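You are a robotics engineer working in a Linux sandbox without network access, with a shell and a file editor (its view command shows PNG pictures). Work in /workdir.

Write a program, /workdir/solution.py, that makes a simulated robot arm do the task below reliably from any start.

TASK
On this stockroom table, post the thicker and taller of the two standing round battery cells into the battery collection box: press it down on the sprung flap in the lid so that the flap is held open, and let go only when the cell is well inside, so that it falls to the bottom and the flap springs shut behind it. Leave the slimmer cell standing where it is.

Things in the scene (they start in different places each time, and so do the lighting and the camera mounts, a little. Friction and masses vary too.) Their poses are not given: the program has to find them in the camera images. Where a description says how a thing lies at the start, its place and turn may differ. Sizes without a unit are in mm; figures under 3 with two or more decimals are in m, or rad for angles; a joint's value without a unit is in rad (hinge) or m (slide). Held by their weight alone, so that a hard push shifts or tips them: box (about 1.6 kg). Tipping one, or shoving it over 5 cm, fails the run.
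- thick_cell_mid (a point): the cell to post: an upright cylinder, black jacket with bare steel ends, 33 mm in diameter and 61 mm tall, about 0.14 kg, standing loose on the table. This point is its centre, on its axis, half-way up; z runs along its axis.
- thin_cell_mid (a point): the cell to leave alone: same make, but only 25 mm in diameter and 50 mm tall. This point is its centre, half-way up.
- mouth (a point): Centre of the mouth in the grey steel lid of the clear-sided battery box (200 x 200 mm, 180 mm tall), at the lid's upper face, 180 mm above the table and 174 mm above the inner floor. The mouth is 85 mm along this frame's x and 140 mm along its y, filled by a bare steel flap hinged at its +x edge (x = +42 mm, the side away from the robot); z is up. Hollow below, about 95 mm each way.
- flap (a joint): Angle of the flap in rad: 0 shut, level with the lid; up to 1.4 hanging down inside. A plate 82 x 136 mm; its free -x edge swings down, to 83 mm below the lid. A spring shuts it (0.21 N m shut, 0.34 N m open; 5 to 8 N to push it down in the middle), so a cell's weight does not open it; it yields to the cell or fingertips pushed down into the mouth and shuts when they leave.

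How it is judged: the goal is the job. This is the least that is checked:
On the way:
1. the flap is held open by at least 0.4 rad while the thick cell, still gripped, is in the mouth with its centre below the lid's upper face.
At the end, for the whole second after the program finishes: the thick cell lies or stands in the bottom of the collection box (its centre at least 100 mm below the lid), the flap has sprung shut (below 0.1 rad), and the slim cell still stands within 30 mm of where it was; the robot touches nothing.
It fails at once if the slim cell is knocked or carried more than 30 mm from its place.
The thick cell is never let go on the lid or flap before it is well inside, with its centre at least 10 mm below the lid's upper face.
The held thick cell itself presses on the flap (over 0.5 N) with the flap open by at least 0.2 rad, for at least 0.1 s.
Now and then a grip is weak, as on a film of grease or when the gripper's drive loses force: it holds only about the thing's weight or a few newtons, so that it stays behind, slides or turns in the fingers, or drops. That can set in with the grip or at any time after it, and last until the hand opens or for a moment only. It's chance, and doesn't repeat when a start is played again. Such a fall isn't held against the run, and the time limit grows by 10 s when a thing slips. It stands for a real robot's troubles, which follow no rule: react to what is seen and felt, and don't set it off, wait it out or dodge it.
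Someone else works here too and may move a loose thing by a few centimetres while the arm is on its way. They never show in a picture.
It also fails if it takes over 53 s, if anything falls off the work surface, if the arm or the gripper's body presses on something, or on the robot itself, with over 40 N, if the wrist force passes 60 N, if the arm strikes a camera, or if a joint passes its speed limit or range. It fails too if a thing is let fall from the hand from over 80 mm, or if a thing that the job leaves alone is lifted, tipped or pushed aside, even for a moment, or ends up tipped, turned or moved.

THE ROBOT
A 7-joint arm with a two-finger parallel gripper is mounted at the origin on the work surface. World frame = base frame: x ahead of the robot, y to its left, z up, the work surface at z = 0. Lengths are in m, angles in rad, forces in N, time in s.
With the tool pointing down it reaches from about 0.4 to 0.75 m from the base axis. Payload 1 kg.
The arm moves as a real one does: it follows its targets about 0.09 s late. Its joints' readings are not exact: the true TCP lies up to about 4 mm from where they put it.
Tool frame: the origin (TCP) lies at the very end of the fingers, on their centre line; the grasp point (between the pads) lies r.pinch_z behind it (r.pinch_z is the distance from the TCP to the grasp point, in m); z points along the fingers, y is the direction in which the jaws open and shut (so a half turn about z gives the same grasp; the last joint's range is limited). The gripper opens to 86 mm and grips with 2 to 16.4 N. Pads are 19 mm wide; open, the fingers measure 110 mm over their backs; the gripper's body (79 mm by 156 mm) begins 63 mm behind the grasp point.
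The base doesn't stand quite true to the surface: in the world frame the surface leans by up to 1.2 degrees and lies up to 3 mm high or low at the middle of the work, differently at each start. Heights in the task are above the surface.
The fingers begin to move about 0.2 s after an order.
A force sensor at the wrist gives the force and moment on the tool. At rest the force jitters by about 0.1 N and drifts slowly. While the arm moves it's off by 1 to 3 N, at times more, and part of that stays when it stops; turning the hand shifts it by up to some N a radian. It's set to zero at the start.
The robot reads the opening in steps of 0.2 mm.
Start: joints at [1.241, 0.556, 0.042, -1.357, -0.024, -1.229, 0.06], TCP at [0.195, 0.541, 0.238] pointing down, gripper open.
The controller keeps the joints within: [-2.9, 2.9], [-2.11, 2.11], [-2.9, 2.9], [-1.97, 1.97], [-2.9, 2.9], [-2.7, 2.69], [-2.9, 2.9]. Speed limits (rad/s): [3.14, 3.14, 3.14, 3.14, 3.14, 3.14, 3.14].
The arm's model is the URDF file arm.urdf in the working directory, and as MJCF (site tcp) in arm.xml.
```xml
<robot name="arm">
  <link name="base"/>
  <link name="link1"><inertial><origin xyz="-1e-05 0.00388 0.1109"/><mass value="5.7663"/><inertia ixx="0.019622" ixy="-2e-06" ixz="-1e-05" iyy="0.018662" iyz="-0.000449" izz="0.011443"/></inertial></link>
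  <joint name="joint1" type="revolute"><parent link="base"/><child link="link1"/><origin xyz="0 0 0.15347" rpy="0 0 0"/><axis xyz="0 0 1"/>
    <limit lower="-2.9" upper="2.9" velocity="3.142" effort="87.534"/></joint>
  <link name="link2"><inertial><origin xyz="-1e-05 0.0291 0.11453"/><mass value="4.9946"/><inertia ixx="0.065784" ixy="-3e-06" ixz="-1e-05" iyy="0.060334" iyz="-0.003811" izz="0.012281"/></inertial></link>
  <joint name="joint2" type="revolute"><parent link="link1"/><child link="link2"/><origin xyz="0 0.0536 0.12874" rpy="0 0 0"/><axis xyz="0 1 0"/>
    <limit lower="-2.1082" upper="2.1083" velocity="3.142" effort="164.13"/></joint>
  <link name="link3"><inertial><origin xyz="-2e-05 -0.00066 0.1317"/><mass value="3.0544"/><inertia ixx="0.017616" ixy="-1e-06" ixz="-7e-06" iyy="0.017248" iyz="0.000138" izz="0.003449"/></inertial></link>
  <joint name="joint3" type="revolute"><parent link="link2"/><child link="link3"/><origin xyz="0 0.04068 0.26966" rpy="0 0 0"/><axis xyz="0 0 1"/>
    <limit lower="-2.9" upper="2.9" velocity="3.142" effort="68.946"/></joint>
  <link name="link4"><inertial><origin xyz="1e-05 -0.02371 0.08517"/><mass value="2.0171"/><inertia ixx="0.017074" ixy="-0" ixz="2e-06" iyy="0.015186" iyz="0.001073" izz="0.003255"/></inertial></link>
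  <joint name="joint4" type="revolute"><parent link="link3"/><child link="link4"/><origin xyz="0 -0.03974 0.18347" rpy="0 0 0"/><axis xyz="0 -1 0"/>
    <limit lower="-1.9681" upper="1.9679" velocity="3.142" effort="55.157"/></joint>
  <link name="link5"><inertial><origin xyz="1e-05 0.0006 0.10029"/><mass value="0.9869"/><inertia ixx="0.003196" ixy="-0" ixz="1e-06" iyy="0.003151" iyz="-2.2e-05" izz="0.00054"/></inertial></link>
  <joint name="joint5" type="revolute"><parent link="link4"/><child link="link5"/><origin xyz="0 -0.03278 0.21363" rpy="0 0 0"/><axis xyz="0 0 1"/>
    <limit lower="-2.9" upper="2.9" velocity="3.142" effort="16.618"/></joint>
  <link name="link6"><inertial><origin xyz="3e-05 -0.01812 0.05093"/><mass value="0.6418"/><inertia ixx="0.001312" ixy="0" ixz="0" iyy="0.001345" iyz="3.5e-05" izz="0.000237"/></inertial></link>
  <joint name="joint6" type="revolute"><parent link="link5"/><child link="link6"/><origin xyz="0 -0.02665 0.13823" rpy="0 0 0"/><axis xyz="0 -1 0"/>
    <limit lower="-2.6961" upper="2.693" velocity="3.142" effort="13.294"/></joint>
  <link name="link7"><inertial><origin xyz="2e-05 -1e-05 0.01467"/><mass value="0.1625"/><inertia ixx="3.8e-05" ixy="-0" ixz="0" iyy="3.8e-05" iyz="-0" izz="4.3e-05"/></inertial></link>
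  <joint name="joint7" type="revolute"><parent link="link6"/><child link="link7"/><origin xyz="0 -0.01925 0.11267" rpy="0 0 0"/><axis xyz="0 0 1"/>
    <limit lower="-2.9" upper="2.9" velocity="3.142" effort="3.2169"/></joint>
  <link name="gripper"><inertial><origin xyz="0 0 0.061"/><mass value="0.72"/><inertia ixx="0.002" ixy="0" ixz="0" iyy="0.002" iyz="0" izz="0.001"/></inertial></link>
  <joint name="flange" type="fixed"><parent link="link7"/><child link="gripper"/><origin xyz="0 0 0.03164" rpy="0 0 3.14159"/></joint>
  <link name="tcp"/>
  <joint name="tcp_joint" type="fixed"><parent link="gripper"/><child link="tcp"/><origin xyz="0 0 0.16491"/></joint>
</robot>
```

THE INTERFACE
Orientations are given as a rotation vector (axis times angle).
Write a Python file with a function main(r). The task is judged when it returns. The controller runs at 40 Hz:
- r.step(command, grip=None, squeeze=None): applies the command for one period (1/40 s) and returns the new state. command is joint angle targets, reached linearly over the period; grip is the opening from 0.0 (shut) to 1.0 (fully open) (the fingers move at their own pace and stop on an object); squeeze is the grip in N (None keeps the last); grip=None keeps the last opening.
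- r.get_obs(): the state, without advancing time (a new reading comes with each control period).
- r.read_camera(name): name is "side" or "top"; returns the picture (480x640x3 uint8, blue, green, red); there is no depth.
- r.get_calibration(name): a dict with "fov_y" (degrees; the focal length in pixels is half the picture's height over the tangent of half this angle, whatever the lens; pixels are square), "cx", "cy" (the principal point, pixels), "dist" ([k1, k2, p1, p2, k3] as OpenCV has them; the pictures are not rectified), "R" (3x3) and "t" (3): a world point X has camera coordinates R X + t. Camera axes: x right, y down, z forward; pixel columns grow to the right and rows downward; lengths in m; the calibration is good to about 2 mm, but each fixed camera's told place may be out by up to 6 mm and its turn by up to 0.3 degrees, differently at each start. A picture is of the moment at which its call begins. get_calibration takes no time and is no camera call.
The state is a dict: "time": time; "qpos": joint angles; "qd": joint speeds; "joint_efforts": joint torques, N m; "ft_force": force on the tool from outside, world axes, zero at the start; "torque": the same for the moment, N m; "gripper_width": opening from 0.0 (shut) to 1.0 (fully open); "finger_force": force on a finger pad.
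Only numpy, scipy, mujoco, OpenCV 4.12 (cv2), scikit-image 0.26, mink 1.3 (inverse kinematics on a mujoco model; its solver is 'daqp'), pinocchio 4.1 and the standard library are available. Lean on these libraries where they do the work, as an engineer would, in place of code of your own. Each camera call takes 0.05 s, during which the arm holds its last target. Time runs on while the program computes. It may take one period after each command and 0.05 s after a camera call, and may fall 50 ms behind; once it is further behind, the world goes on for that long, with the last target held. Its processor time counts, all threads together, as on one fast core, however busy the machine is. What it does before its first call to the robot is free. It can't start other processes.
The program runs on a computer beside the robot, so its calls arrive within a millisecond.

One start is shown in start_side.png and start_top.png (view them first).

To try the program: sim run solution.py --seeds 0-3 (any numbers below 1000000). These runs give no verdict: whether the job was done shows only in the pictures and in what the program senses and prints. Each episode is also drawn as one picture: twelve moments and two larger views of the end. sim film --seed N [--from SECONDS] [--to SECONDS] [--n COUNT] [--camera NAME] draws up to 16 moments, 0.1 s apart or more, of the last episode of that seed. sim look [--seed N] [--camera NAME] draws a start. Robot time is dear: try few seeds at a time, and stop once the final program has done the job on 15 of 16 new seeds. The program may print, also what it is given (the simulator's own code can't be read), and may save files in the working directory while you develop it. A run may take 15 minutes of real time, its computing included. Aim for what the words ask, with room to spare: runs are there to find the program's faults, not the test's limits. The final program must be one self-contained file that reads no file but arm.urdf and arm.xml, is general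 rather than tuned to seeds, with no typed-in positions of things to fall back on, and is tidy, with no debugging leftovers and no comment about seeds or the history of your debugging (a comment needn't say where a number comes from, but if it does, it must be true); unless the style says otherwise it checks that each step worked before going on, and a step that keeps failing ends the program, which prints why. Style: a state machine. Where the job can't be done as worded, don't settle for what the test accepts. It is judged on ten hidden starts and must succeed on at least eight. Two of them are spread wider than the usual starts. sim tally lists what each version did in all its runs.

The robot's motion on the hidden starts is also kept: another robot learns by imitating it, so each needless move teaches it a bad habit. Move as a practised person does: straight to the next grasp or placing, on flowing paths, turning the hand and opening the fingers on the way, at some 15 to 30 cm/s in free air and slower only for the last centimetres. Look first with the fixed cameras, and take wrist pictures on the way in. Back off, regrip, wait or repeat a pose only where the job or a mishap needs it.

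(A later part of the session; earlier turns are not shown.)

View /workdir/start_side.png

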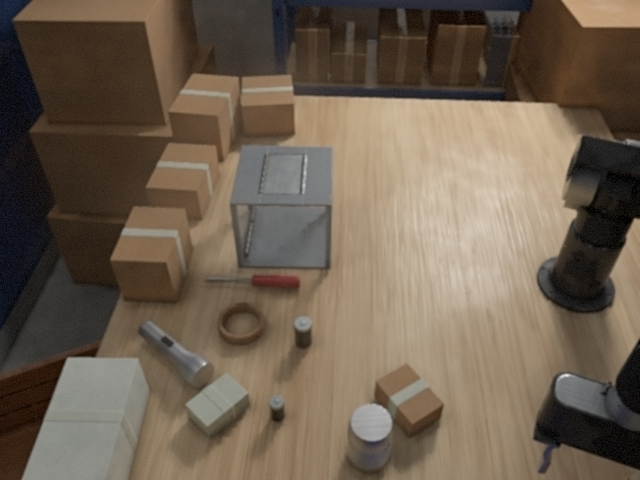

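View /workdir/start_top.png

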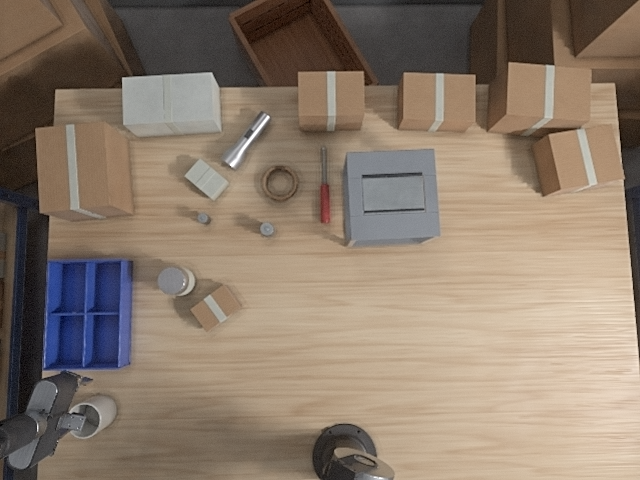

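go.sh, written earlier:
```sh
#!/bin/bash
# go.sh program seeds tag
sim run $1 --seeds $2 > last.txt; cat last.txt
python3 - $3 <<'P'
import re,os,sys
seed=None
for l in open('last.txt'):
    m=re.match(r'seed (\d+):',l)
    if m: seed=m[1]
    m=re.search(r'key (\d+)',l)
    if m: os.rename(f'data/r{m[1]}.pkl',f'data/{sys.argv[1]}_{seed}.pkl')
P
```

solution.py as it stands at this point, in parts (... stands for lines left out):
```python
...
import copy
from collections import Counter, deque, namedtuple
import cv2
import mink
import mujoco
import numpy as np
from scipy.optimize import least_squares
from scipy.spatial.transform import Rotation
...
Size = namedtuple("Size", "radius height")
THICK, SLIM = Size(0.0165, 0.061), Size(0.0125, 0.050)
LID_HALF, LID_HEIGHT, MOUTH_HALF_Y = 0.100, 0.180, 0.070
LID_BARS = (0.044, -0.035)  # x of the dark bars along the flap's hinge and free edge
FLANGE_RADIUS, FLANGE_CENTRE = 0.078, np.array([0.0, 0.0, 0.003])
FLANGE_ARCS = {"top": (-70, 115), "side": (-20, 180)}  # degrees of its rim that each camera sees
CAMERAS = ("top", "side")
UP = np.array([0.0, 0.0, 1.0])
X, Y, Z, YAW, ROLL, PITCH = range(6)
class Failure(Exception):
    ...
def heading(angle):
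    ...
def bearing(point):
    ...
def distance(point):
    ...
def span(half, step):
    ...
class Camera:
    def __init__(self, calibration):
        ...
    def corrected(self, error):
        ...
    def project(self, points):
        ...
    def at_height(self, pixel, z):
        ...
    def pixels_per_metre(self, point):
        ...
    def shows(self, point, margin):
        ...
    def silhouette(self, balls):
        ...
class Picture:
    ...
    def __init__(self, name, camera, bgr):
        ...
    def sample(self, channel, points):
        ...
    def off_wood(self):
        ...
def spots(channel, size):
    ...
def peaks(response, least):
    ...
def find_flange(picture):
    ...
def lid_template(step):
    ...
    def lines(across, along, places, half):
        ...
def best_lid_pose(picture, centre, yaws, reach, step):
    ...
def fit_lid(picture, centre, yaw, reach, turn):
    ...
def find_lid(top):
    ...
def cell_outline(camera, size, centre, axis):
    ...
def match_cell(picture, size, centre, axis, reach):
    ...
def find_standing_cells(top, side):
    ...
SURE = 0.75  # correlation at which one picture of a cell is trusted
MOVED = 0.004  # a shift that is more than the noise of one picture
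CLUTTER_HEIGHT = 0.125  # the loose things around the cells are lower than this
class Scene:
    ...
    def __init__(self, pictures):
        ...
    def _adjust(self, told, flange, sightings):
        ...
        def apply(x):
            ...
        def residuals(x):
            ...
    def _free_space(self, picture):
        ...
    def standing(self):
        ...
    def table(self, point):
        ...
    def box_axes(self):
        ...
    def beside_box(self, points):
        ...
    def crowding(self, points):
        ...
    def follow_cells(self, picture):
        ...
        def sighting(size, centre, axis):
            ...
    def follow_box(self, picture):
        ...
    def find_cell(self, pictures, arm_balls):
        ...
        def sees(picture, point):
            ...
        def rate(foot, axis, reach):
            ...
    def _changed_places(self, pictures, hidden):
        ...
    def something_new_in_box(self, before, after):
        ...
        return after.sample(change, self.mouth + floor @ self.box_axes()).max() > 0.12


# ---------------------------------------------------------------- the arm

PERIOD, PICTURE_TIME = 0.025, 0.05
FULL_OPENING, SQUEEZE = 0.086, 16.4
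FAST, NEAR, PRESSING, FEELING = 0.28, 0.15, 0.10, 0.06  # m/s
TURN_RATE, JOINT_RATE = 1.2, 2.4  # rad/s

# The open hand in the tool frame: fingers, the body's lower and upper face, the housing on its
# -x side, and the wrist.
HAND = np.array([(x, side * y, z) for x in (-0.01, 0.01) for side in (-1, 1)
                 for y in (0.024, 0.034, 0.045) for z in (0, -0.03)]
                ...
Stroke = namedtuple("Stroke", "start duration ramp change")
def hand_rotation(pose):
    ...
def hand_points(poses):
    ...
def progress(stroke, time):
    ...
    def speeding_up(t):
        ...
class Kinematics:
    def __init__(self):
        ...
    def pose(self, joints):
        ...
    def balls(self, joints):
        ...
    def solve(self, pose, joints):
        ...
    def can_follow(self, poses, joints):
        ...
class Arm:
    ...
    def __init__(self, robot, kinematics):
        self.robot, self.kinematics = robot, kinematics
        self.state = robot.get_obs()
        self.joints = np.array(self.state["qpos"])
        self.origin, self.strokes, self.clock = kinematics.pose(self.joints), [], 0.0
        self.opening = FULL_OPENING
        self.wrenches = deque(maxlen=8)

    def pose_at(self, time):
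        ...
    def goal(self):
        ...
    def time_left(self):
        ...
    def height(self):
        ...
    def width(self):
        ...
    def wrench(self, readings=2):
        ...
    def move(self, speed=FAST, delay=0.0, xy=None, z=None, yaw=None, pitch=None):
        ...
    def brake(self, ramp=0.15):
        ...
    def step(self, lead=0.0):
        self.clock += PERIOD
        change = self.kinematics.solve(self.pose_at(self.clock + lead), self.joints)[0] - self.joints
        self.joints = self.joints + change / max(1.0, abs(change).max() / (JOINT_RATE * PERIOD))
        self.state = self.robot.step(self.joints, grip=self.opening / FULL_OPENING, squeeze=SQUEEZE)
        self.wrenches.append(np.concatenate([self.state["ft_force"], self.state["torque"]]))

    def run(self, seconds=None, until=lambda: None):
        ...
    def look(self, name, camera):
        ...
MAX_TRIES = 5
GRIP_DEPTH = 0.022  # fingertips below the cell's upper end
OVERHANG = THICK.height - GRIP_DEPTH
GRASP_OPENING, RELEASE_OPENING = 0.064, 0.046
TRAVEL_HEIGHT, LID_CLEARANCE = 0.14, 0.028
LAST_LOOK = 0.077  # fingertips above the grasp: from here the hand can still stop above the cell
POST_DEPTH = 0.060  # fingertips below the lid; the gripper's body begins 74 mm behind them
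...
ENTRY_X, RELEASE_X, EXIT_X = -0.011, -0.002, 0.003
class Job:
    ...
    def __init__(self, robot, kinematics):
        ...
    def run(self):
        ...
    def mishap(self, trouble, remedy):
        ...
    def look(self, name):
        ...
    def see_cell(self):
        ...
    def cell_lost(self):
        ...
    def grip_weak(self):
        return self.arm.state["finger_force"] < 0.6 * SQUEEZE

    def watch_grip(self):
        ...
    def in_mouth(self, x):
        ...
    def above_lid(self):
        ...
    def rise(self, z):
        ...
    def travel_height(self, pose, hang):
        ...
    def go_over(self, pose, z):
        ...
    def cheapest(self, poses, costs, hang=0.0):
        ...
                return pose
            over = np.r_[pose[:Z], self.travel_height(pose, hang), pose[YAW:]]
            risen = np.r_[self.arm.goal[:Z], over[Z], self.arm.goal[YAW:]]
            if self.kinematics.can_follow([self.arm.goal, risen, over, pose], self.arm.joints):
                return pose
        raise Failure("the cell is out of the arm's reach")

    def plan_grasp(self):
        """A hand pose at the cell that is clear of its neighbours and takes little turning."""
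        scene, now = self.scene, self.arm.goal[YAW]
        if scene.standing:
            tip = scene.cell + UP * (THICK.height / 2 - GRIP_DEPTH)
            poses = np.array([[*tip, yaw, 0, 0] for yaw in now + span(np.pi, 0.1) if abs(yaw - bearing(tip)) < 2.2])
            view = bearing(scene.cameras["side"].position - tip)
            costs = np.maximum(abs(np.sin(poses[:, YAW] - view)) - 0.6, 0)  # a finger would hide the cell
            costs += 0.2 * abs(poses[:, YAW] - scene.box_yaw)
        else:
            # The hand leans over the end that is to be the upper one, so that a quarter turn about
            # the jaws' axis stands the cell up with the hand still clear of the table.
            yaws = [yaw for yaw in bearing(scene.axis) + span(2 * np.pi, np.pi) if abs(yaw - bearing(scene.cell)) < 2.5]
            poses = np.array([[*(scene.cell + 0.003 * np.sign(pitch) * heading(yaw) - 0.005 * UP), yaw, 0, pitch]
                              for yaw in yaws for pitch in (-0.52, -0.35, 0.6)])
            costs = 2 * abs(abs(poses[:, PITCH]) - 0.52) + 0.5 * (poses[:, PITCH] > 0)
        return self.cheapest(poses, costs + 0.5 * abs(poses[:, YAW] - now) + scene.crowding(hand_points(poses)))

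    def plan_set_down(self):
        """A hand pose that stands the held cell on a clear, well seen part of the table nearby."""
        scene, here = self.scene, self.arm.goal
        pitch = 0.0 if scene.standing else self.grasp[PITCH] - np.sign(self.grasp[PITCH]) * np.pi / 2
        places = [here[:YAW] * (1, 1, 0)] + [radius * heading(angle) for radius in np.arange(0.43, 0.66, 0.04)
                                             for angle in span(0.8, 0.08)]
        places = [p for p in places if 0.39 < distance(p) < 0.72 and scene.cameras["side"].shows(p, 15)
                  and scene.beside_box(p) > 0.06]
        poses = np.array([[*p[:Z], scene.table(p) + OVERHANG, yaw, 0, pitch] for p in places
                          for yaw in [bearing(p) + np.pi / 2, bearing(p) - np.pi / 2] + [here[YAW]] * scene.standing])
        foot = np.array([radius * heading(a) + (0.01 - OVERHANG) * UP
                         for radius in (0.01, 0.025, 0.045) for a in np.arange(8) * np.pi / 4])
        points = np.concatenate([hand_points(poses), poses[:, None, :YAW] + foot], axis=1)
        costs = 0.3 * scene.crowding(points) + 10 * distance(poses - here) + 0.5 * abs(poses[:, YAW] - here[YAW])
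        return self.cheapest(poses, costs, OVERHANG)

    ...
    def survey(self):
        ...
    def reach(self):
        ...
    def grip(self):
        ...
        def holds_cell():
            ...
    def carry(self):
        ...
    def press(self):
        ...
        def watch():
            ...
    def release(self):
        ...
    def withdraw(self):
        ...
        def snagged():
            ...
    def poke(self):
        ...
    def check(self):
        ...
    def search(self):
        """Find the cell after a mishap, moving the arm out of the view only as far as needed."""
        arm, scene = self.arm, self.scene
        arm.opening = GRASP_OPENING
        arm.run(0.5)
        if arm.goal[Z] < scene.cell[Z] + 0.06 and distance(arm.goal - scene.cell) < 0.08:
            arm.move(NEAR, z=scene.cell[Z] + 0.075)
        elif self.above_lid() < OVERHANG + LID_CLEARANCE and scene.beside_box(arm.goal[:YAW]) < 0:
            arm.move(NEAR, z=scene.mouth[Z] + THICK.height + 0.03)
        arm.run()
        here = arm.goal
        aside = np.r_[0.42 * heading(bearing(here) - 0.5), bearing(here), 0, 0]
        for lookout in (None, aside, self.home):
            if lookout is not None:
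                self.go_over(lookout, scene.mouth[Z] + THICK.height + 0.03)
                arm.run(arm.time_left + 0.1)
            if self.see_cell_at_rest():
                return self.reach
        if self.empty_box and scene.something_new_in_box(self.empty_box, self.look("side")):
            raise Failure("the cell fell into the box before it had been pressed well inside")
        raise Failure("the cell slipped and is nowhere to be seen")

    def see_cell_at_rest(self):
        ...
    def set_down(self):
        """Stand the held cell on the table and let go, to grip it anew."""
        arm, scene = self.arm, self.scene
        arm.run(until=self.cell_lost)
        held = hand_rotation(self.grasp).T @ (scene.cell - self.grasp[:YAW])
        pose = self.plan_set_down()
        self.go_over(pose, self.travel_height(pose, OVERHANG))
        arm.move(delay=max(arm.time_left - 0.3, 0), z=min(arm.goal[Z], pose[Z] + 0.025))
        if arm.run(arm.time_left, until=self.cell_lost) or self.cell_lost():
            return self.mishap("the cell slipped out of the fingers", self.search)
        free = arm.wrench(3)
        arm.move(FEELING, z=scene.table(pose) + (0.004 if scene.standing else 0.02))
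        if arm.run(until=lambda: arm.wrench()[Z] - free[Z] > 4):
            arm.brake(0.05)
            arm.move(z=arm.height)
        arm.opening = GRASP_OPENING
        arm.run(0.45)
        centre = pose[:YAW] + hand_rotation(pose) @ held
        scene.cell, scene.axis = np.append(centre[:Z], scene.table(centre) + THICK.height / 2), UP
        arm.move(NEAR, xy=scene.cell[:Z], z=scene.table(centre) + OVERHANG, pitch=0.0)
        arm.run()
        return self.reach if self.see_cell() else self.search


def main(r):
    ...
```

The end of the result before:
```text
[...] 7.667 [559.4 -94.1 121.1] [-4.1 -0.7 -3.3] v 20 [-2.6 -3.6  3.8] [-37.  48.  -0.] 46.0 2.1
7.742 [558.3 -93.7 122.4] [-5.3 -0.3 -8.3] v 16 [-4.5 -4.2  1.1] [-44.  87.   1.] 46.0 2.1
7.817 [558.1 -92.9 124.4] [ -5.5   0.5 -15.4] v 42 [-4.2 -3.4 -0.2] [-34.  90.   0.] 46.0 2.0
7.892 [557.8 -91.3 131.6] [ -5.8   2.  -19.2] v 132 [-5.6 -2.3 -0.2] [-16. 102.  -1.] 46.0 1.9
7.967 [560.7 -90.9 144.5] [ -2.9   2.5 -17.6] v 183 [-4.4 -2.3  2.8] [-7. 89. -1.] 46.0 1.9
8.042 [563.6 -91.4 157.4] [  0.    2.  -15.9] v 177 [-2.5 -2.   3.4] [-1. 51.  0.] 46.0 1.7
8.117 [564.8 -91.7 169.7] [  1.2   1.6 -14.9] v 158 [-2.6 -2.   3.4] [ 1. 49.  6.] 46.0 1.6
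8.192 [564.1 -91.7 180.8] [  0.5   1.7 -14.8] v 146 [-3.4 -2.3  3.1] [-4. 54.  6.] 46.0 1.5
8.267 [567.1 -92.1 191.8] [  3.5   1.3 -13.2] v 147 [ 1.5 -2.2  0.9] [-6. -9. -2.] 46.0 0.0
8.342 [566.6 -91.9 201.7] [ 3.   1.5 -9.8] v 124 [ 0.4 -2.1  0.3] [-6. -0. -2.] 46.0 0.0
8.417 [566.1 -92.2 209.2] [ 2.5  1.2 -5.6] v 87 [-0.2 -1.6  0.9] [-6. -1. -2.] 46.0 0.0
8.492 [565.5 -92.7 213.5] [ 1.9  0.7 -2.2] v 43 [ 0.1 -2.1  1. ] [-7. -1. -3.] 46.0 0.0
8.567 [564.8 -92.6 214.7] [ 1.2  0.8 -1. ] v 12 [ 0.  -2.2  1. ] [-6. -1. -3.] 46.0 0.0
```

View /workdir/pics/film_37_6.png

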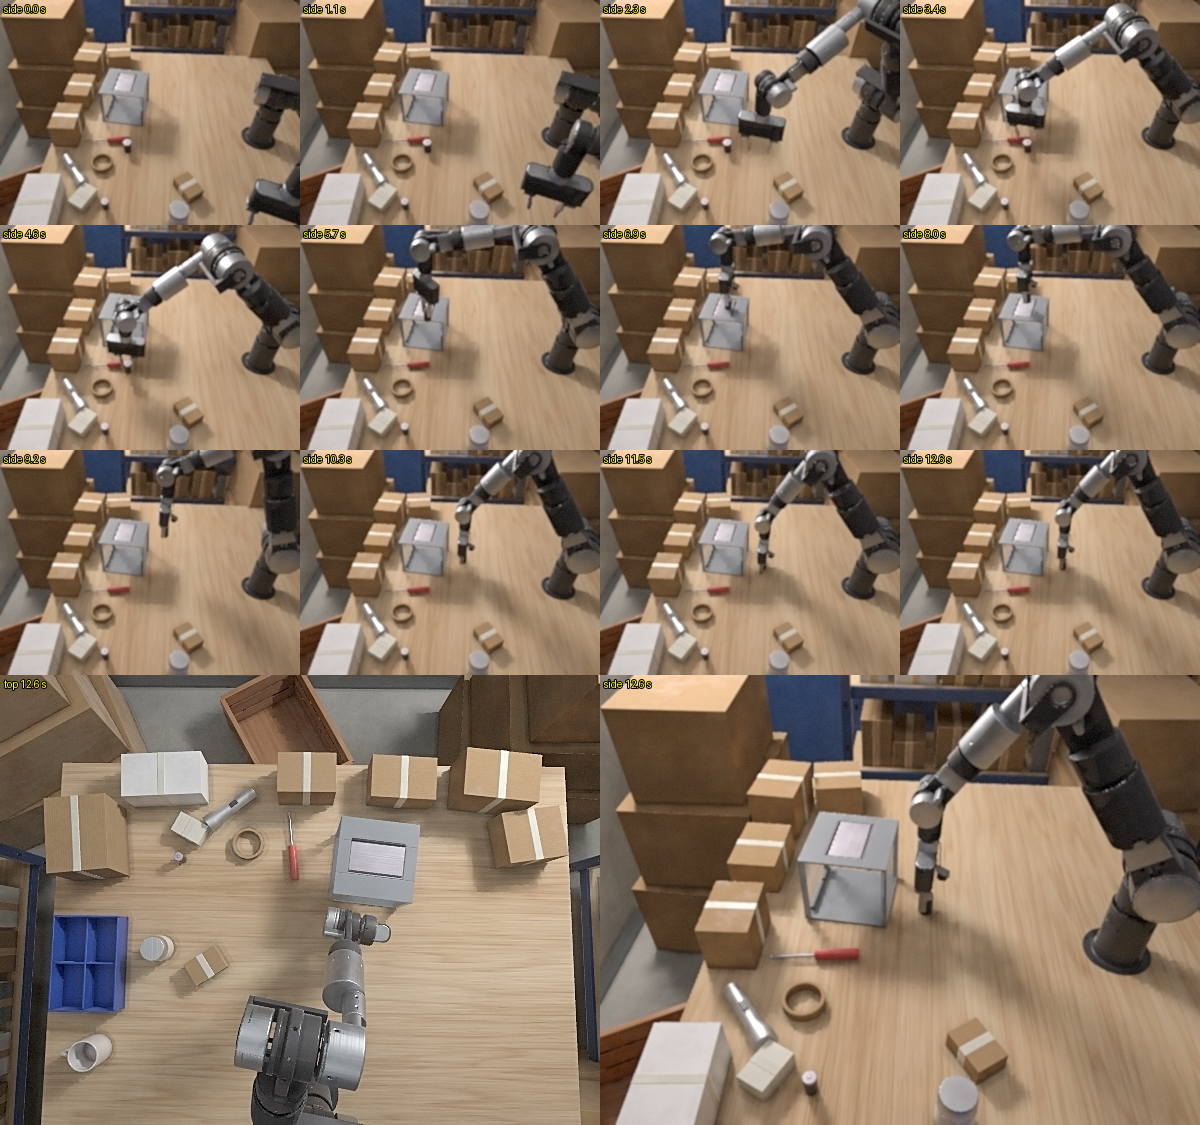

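```bash
cd /workdir; python3 - <<'E'
s=open('solution.py').read()
def rep(a,b):
    global s
    assert s.count(a)==1,a
    s=s.replace(a,b)
rep("distance(arm.goal - scene.cell) < 0.08","distance(arm.goal[:YAW] - scene.cell) < 0.08")
rep("0.28, 0.15, 0.10, 0.06","0.28, 0.15, 0.10, 0.03")
rep("        self.wrenches = deque(maxlen=8)\n","        self.wrenches, self.pad_forces = deque(maxlen=8), deque(maxlen=8)\n")
rep('''self.state["torque"]]))
''','''self.state["torque"]]))
        self.pad_forces.append(self.state["finger_force"])
''')
rep('''        return self.arm.state["finger_force"] < 0.6 * SQUEEZE
''','''        """Whether the pads have lost their force for longer than a moment."""
        return max(self.arm.pad_forces) < 0.6 * SQUEEZE
''')
rep('''            view = bearing(scene.cameras["side"].position - tip)
            costs = np.maximum(abs(np.sin(poses[:, YAW] - view)) - 0.6, 0)  # a finger would hide the cell
            costs += 0.2 * abs(poses[:, YAW] - scene.box_yaw)
''','''            costs = self.hides_cell(poses) + 0.2 * abs(poses[:, YAW] - scene.box_yaw)
''')
rep('''    def plan_grasp(self):''','''    def hides_cell(self, poses):
        """A cost for hand poses that put a finger between the side camera and the cell."""
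        view = bearing((self.scene.cameras["side"].position - poses[:, :YAW]).T)
        return np.maximum(abs(np.sin(poses[:, YAW] - view)) - 0.6, 0)

    def plan_grasp(self):''')
rep('''        costs = 0.3 * scene.crowding(points) + 10 * distance(poses - here) + 0.5 * abs(poses[:, YAW] - here[YAW])
        return self.cheapest(poses, costs, OVERHANG)''','''        way = 10 * distance(poses - here) + 0.5 * abs(poses[:, YAW] - here[YAW])
        return self.cheapest(poses, way + 0.3 * scene.crowding(points) + 3 * self.hides_cell(poses), OVERHANG)''')
rep("arm.brake(0.05)","arm.brake(PERIOD)")
rep("arm.wrench()[Z] - free[Z] > 4):\n            arm.brake","arm.wrench(1)[Z] - free[Z] > 4):\n            arm.brake")
open('solution.py','w').write(s)
E
cat > faults.json <<'E'
{"4":{"kind":"drop","state":"carry","after":0.55,"hide":1},
 "5":{"kind":"drop","state":"carry","after":1.0,"hide":1},
 "6":{"kind":"drop","state":"carry","after":1.7,"hide":1},
 "7":{"kind":"drop","state":"press","after":0.0,"hide":1}}
E
./go.sh fault.py 4-7 c | grep -v drawn; sim tally | tail -2
```

```text
seed 4: ran (12.26 s, 1.41 s of it while the program computed)
  peaks (forces smoothed over 0.04 s; joint_speed as a share of its limit): {'wrist_N': 2.45, 'joint_speed': 0.41}
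  printed:
    fault {'kind': 'drop', 'state': 'carry', 'after': 0.55, 'hide': 1}
      0.00 reach [193.5 540.4 231.7   1.2   0.    0. ] [443.6 201.5  27.5] [0. 0. 1.]
      3.20 grip [443.6 201.5  36.    1.2   0.    0. ] [443.6 201.5  27.5] [0. 0. 1.]
      3.62 carry [443.6 201.5  36.    1.2   0.    0. ] [443.6 201.5  27.5] [0. 0. 1.]
      fault on 4.2 [443.9 201.  106.2]
    4.7 s: the cell slipped out of the fingers
      4.67 search [452.9 102.4 248.3   0.9   0.    0. ] [443.6 201.5  27.5] [0. 0. 1.]
    Stopped: the cell slipped and is nowhere to be seen.
    key 19145580
seed 5: ran (14.76 s, 0.76 s of it while the program computed)
  peaks (forces smoothed over 0.04 s; joint_speed as a share of its limit): {'wrist_N': 6.27, 'joint_speed': 0.26}
  printed:
    fault {'kind': 'drop', 'state': 'carry', 'after': 1.0, 'hide': 1}
      0.00 reach [194.2 541.2 238.2   1.2   0.    0. ] [421.2 198.4  30.4] [0. 0. 1.]
      2.98 grip [421.2 198.4  38.9   1.2   0.    0. ] [421.2 198.4  30.4] [0. 0. 1.]
      3.41 carry [421.2 198.4  38.9   1.2   0.    0. ] [421.2 198.4  30.4] [0. 0. 1.]
    3.8 s: the grip went weak
      3.76 set_down [424.8 200.1  92.9   1.2   0.    0. ] [421.2 198.4  30.4] [0. 0. 1.]
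    3.9 s: the cell slipped out of the fingers
      3.86 search [424.8 200.1  98.4   1.2   0.    0. ] [421.2 198.4  30.4] [0. 0. 1.]
      4.36 reach [424.8 200.1  98.4   1.2   0.    0. ] [416.3 198.5  30.4] [0. 0. 1.]
      5.46 grip [416.3 198.5  38.9   1.2   0.    0. ] [416.3 198.5  30.4] [0. 0. 1.]
      5.88 carry [416.3 198.5  38.9   1.2   0.    0. ] [416.3 198.5  30.4] [0. 0. 1.]
      fault on 5.88 [417.2 199.4  39.8]
    6.4 s: the cell slipped out of the fingers
      6.36 search [419.9 200.2 129.9   1.2   0.    0. ] [416.3 198.5  30.4] [0. 0. 1.]
      6.86 reach [419.9 200.2 129.9   1.2   0.    0. ] [412.2 198.4  30.4] [0. 0. 1.]
      7.93 grip [412.2 198.4  38.9   1.2   0.    0. ] [412.2 198.4  30.4] [0. 0. 1.]
      8.36 carry [412.2 198.4  38.9   1.2   0.    0. ] [412.2 198.4  30.4] [0. 0. 1.]
      10.28 press [ 523.7 -115.5  242.5   -0.2    0.     0. ] [412.2 198.4  30.4] [0. 0. 1.]
      11.91 release [ 532.5 -117.2  115.5   -0.2    0.     0. ] [412.2 198.4  30.4] [0. 0. 1.]
      12.28 withdraw [ 532.5 -117.2  115.5   -0.2    0.     0. ] [412.2 198.4  30.4] [0. 0. 1.]
      13.41 check [ 537.4 -118.2  210.5   -0.2    0.     0. ] [412.2 198.4  30.4] [0. 0. 1.]
    Done: the cell is in the box and the flap has shut.
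    key 19165154
seed 6: ran (13.63 s, 0.51 s of it while the program computed)
  peaks (forces smoothed over 0.04 s; joint_speed as a share of its limit): {'wrist_N': 6.48, 'joint_speed': 0.34}
  printed:
    fault {'kind': 'drop', 'state': 'carry', 'after': 1.7, 'hide': 1}
      0.00 reach [193.9 541.3 238.2   1.2   0.    0. ] [605.6 110.   29.1] [0. 0. 1.]
      3.56 grip [605.6 110.   37.6   1.4   0.    0. ] [605.6 110.   29.1] [0. 0. 1.]
      3.98 carry [605.6 110.   37.6   1.4   0.    0. ] [605.6 110.   29.1] [0. 0. 1.]
      fault on 5.68 [617.9 -61.4 246.6]
      6.01 press [ 624.1 -155.4  246.3   -0.1    0.     0. ] [605.6 110.   29.1] [0. 0. 1.]
    6.2 s: the cell slipped out of the fingers
      6.18 search [ 624.1 -156.4  242.1   -0.1   -0.    -0. ] [605.6 110.   29.1] [0. 0. 1.]
      7.13 reach [ 624.1 -156.4  270.3   -0.1    0.    -0. ] [ 594.9 -132.1  209.8] [0. 0. 1.]
      8.21 grip [ 595.  -132.1  218.3   -0.1    0.     0. ] [ 594.9 -132.1  209.8] [0. 0. 1.]
      8.63 carry [ 595.  -132.1  218.3   -0.1    0.     0. ] [ 594.9 -132.1  209.8] [0. 0. 1.]
      9.16 press [ 624.1 -155.4  246.3   -0.1    0.     0. ] [ 594.9 -132.1  209.8] [0. 0. 1.]
      10.78 release [ 633.  -156.4  119.3   -0.1    0.     0. ] [ 594.9 -132.1  209.8] [0. 0. 1.]
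      11.16 withdraw [ 633.  -156.4  119.3   -0.1    0.     0. ] [ 594.9 -132.1  209.8] [0. 0. 1.]
      12.28 check [ 638.  -157.   214.3   -0.1    0.     0. ] [ 594.9 -132.1  209.8] [0. 0. 1.]
    Done: the cell is in the box and the flap has shut.
    key 19153564
seed 7: stopped at 20.90 s: the arm or the gripper's body pressed on something with over 40 N (arm wrist1 on glue_tin_c1) (20.9 s, 1.48 s of it while the program computed)
  peaks (forces smoothed over 0.04 s; joint_speed as a share of its limit): {'wrist_N': 4.36, 'joint_speed': 0.76}
  printed:
    fault {'kind': 'drop', 'state': 'press', 'after': 0.0, 'hide': 1}
      0.00 reach [193.9 540.2 231.5   1.2   0.    0. ] [499.  250.3  30.8] [0. 0. 1.]
      3.16 grip [499.  250.3  39.4   1.2   0.    0. ] [499.  250.3  30.8] [0. 0. 1.]
      3.58 carry [499.  250.3  39.4   1.2   0.    0. ] [499.  250.3  30.8] [0. 0. 1.]
      5.56 press [550.  -90.  247.7  -0.2   0.    0. ] [499.  250.3  30.8] [0. 0. 1.]
      fault on 5.56 [543.4 -54.9 248.2]
    6.0 s: the cell has slid down in the fingers
      6.01 set_down [550.  -90.  217.7  -0.2  -0.   -0. ] [499.  250.3  30.8] [0. 0. 1.]
    6.1 s: the cell slipped out of the fingers
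      6.06 search [550.2 -90.  214.4  -0.2  -0.   -0. ] [499.  250.3  30.8] [0. 0. 1.]
      13.59 reach [193.9 540.2 271.7   1.2   0.    0. ] [510.8 -50.  197.2] [-0.  1.  0.]
      16.91 grip [511.  -53.  192.2   1.6   0.   -0.3] [510.8 -50.  197.2] [-0.  1.  0.]
      17.33 set_down [511.  -53.  192.2   1.6   0.   -0.3] [510.8 -50.  197.2] [-0.  1.  0.]
    key 19163655
4 run
version 4, fault.py: 8 runs, on seeds 4-7; peak wrist force 32 N, highest fall 110 mm, largest shift of a thing to be left alone 1 mm
The program as it stands hasn't run.
```

View /workdir/pics/film_41_4.png

View /workdir/pics/film_41_7.png

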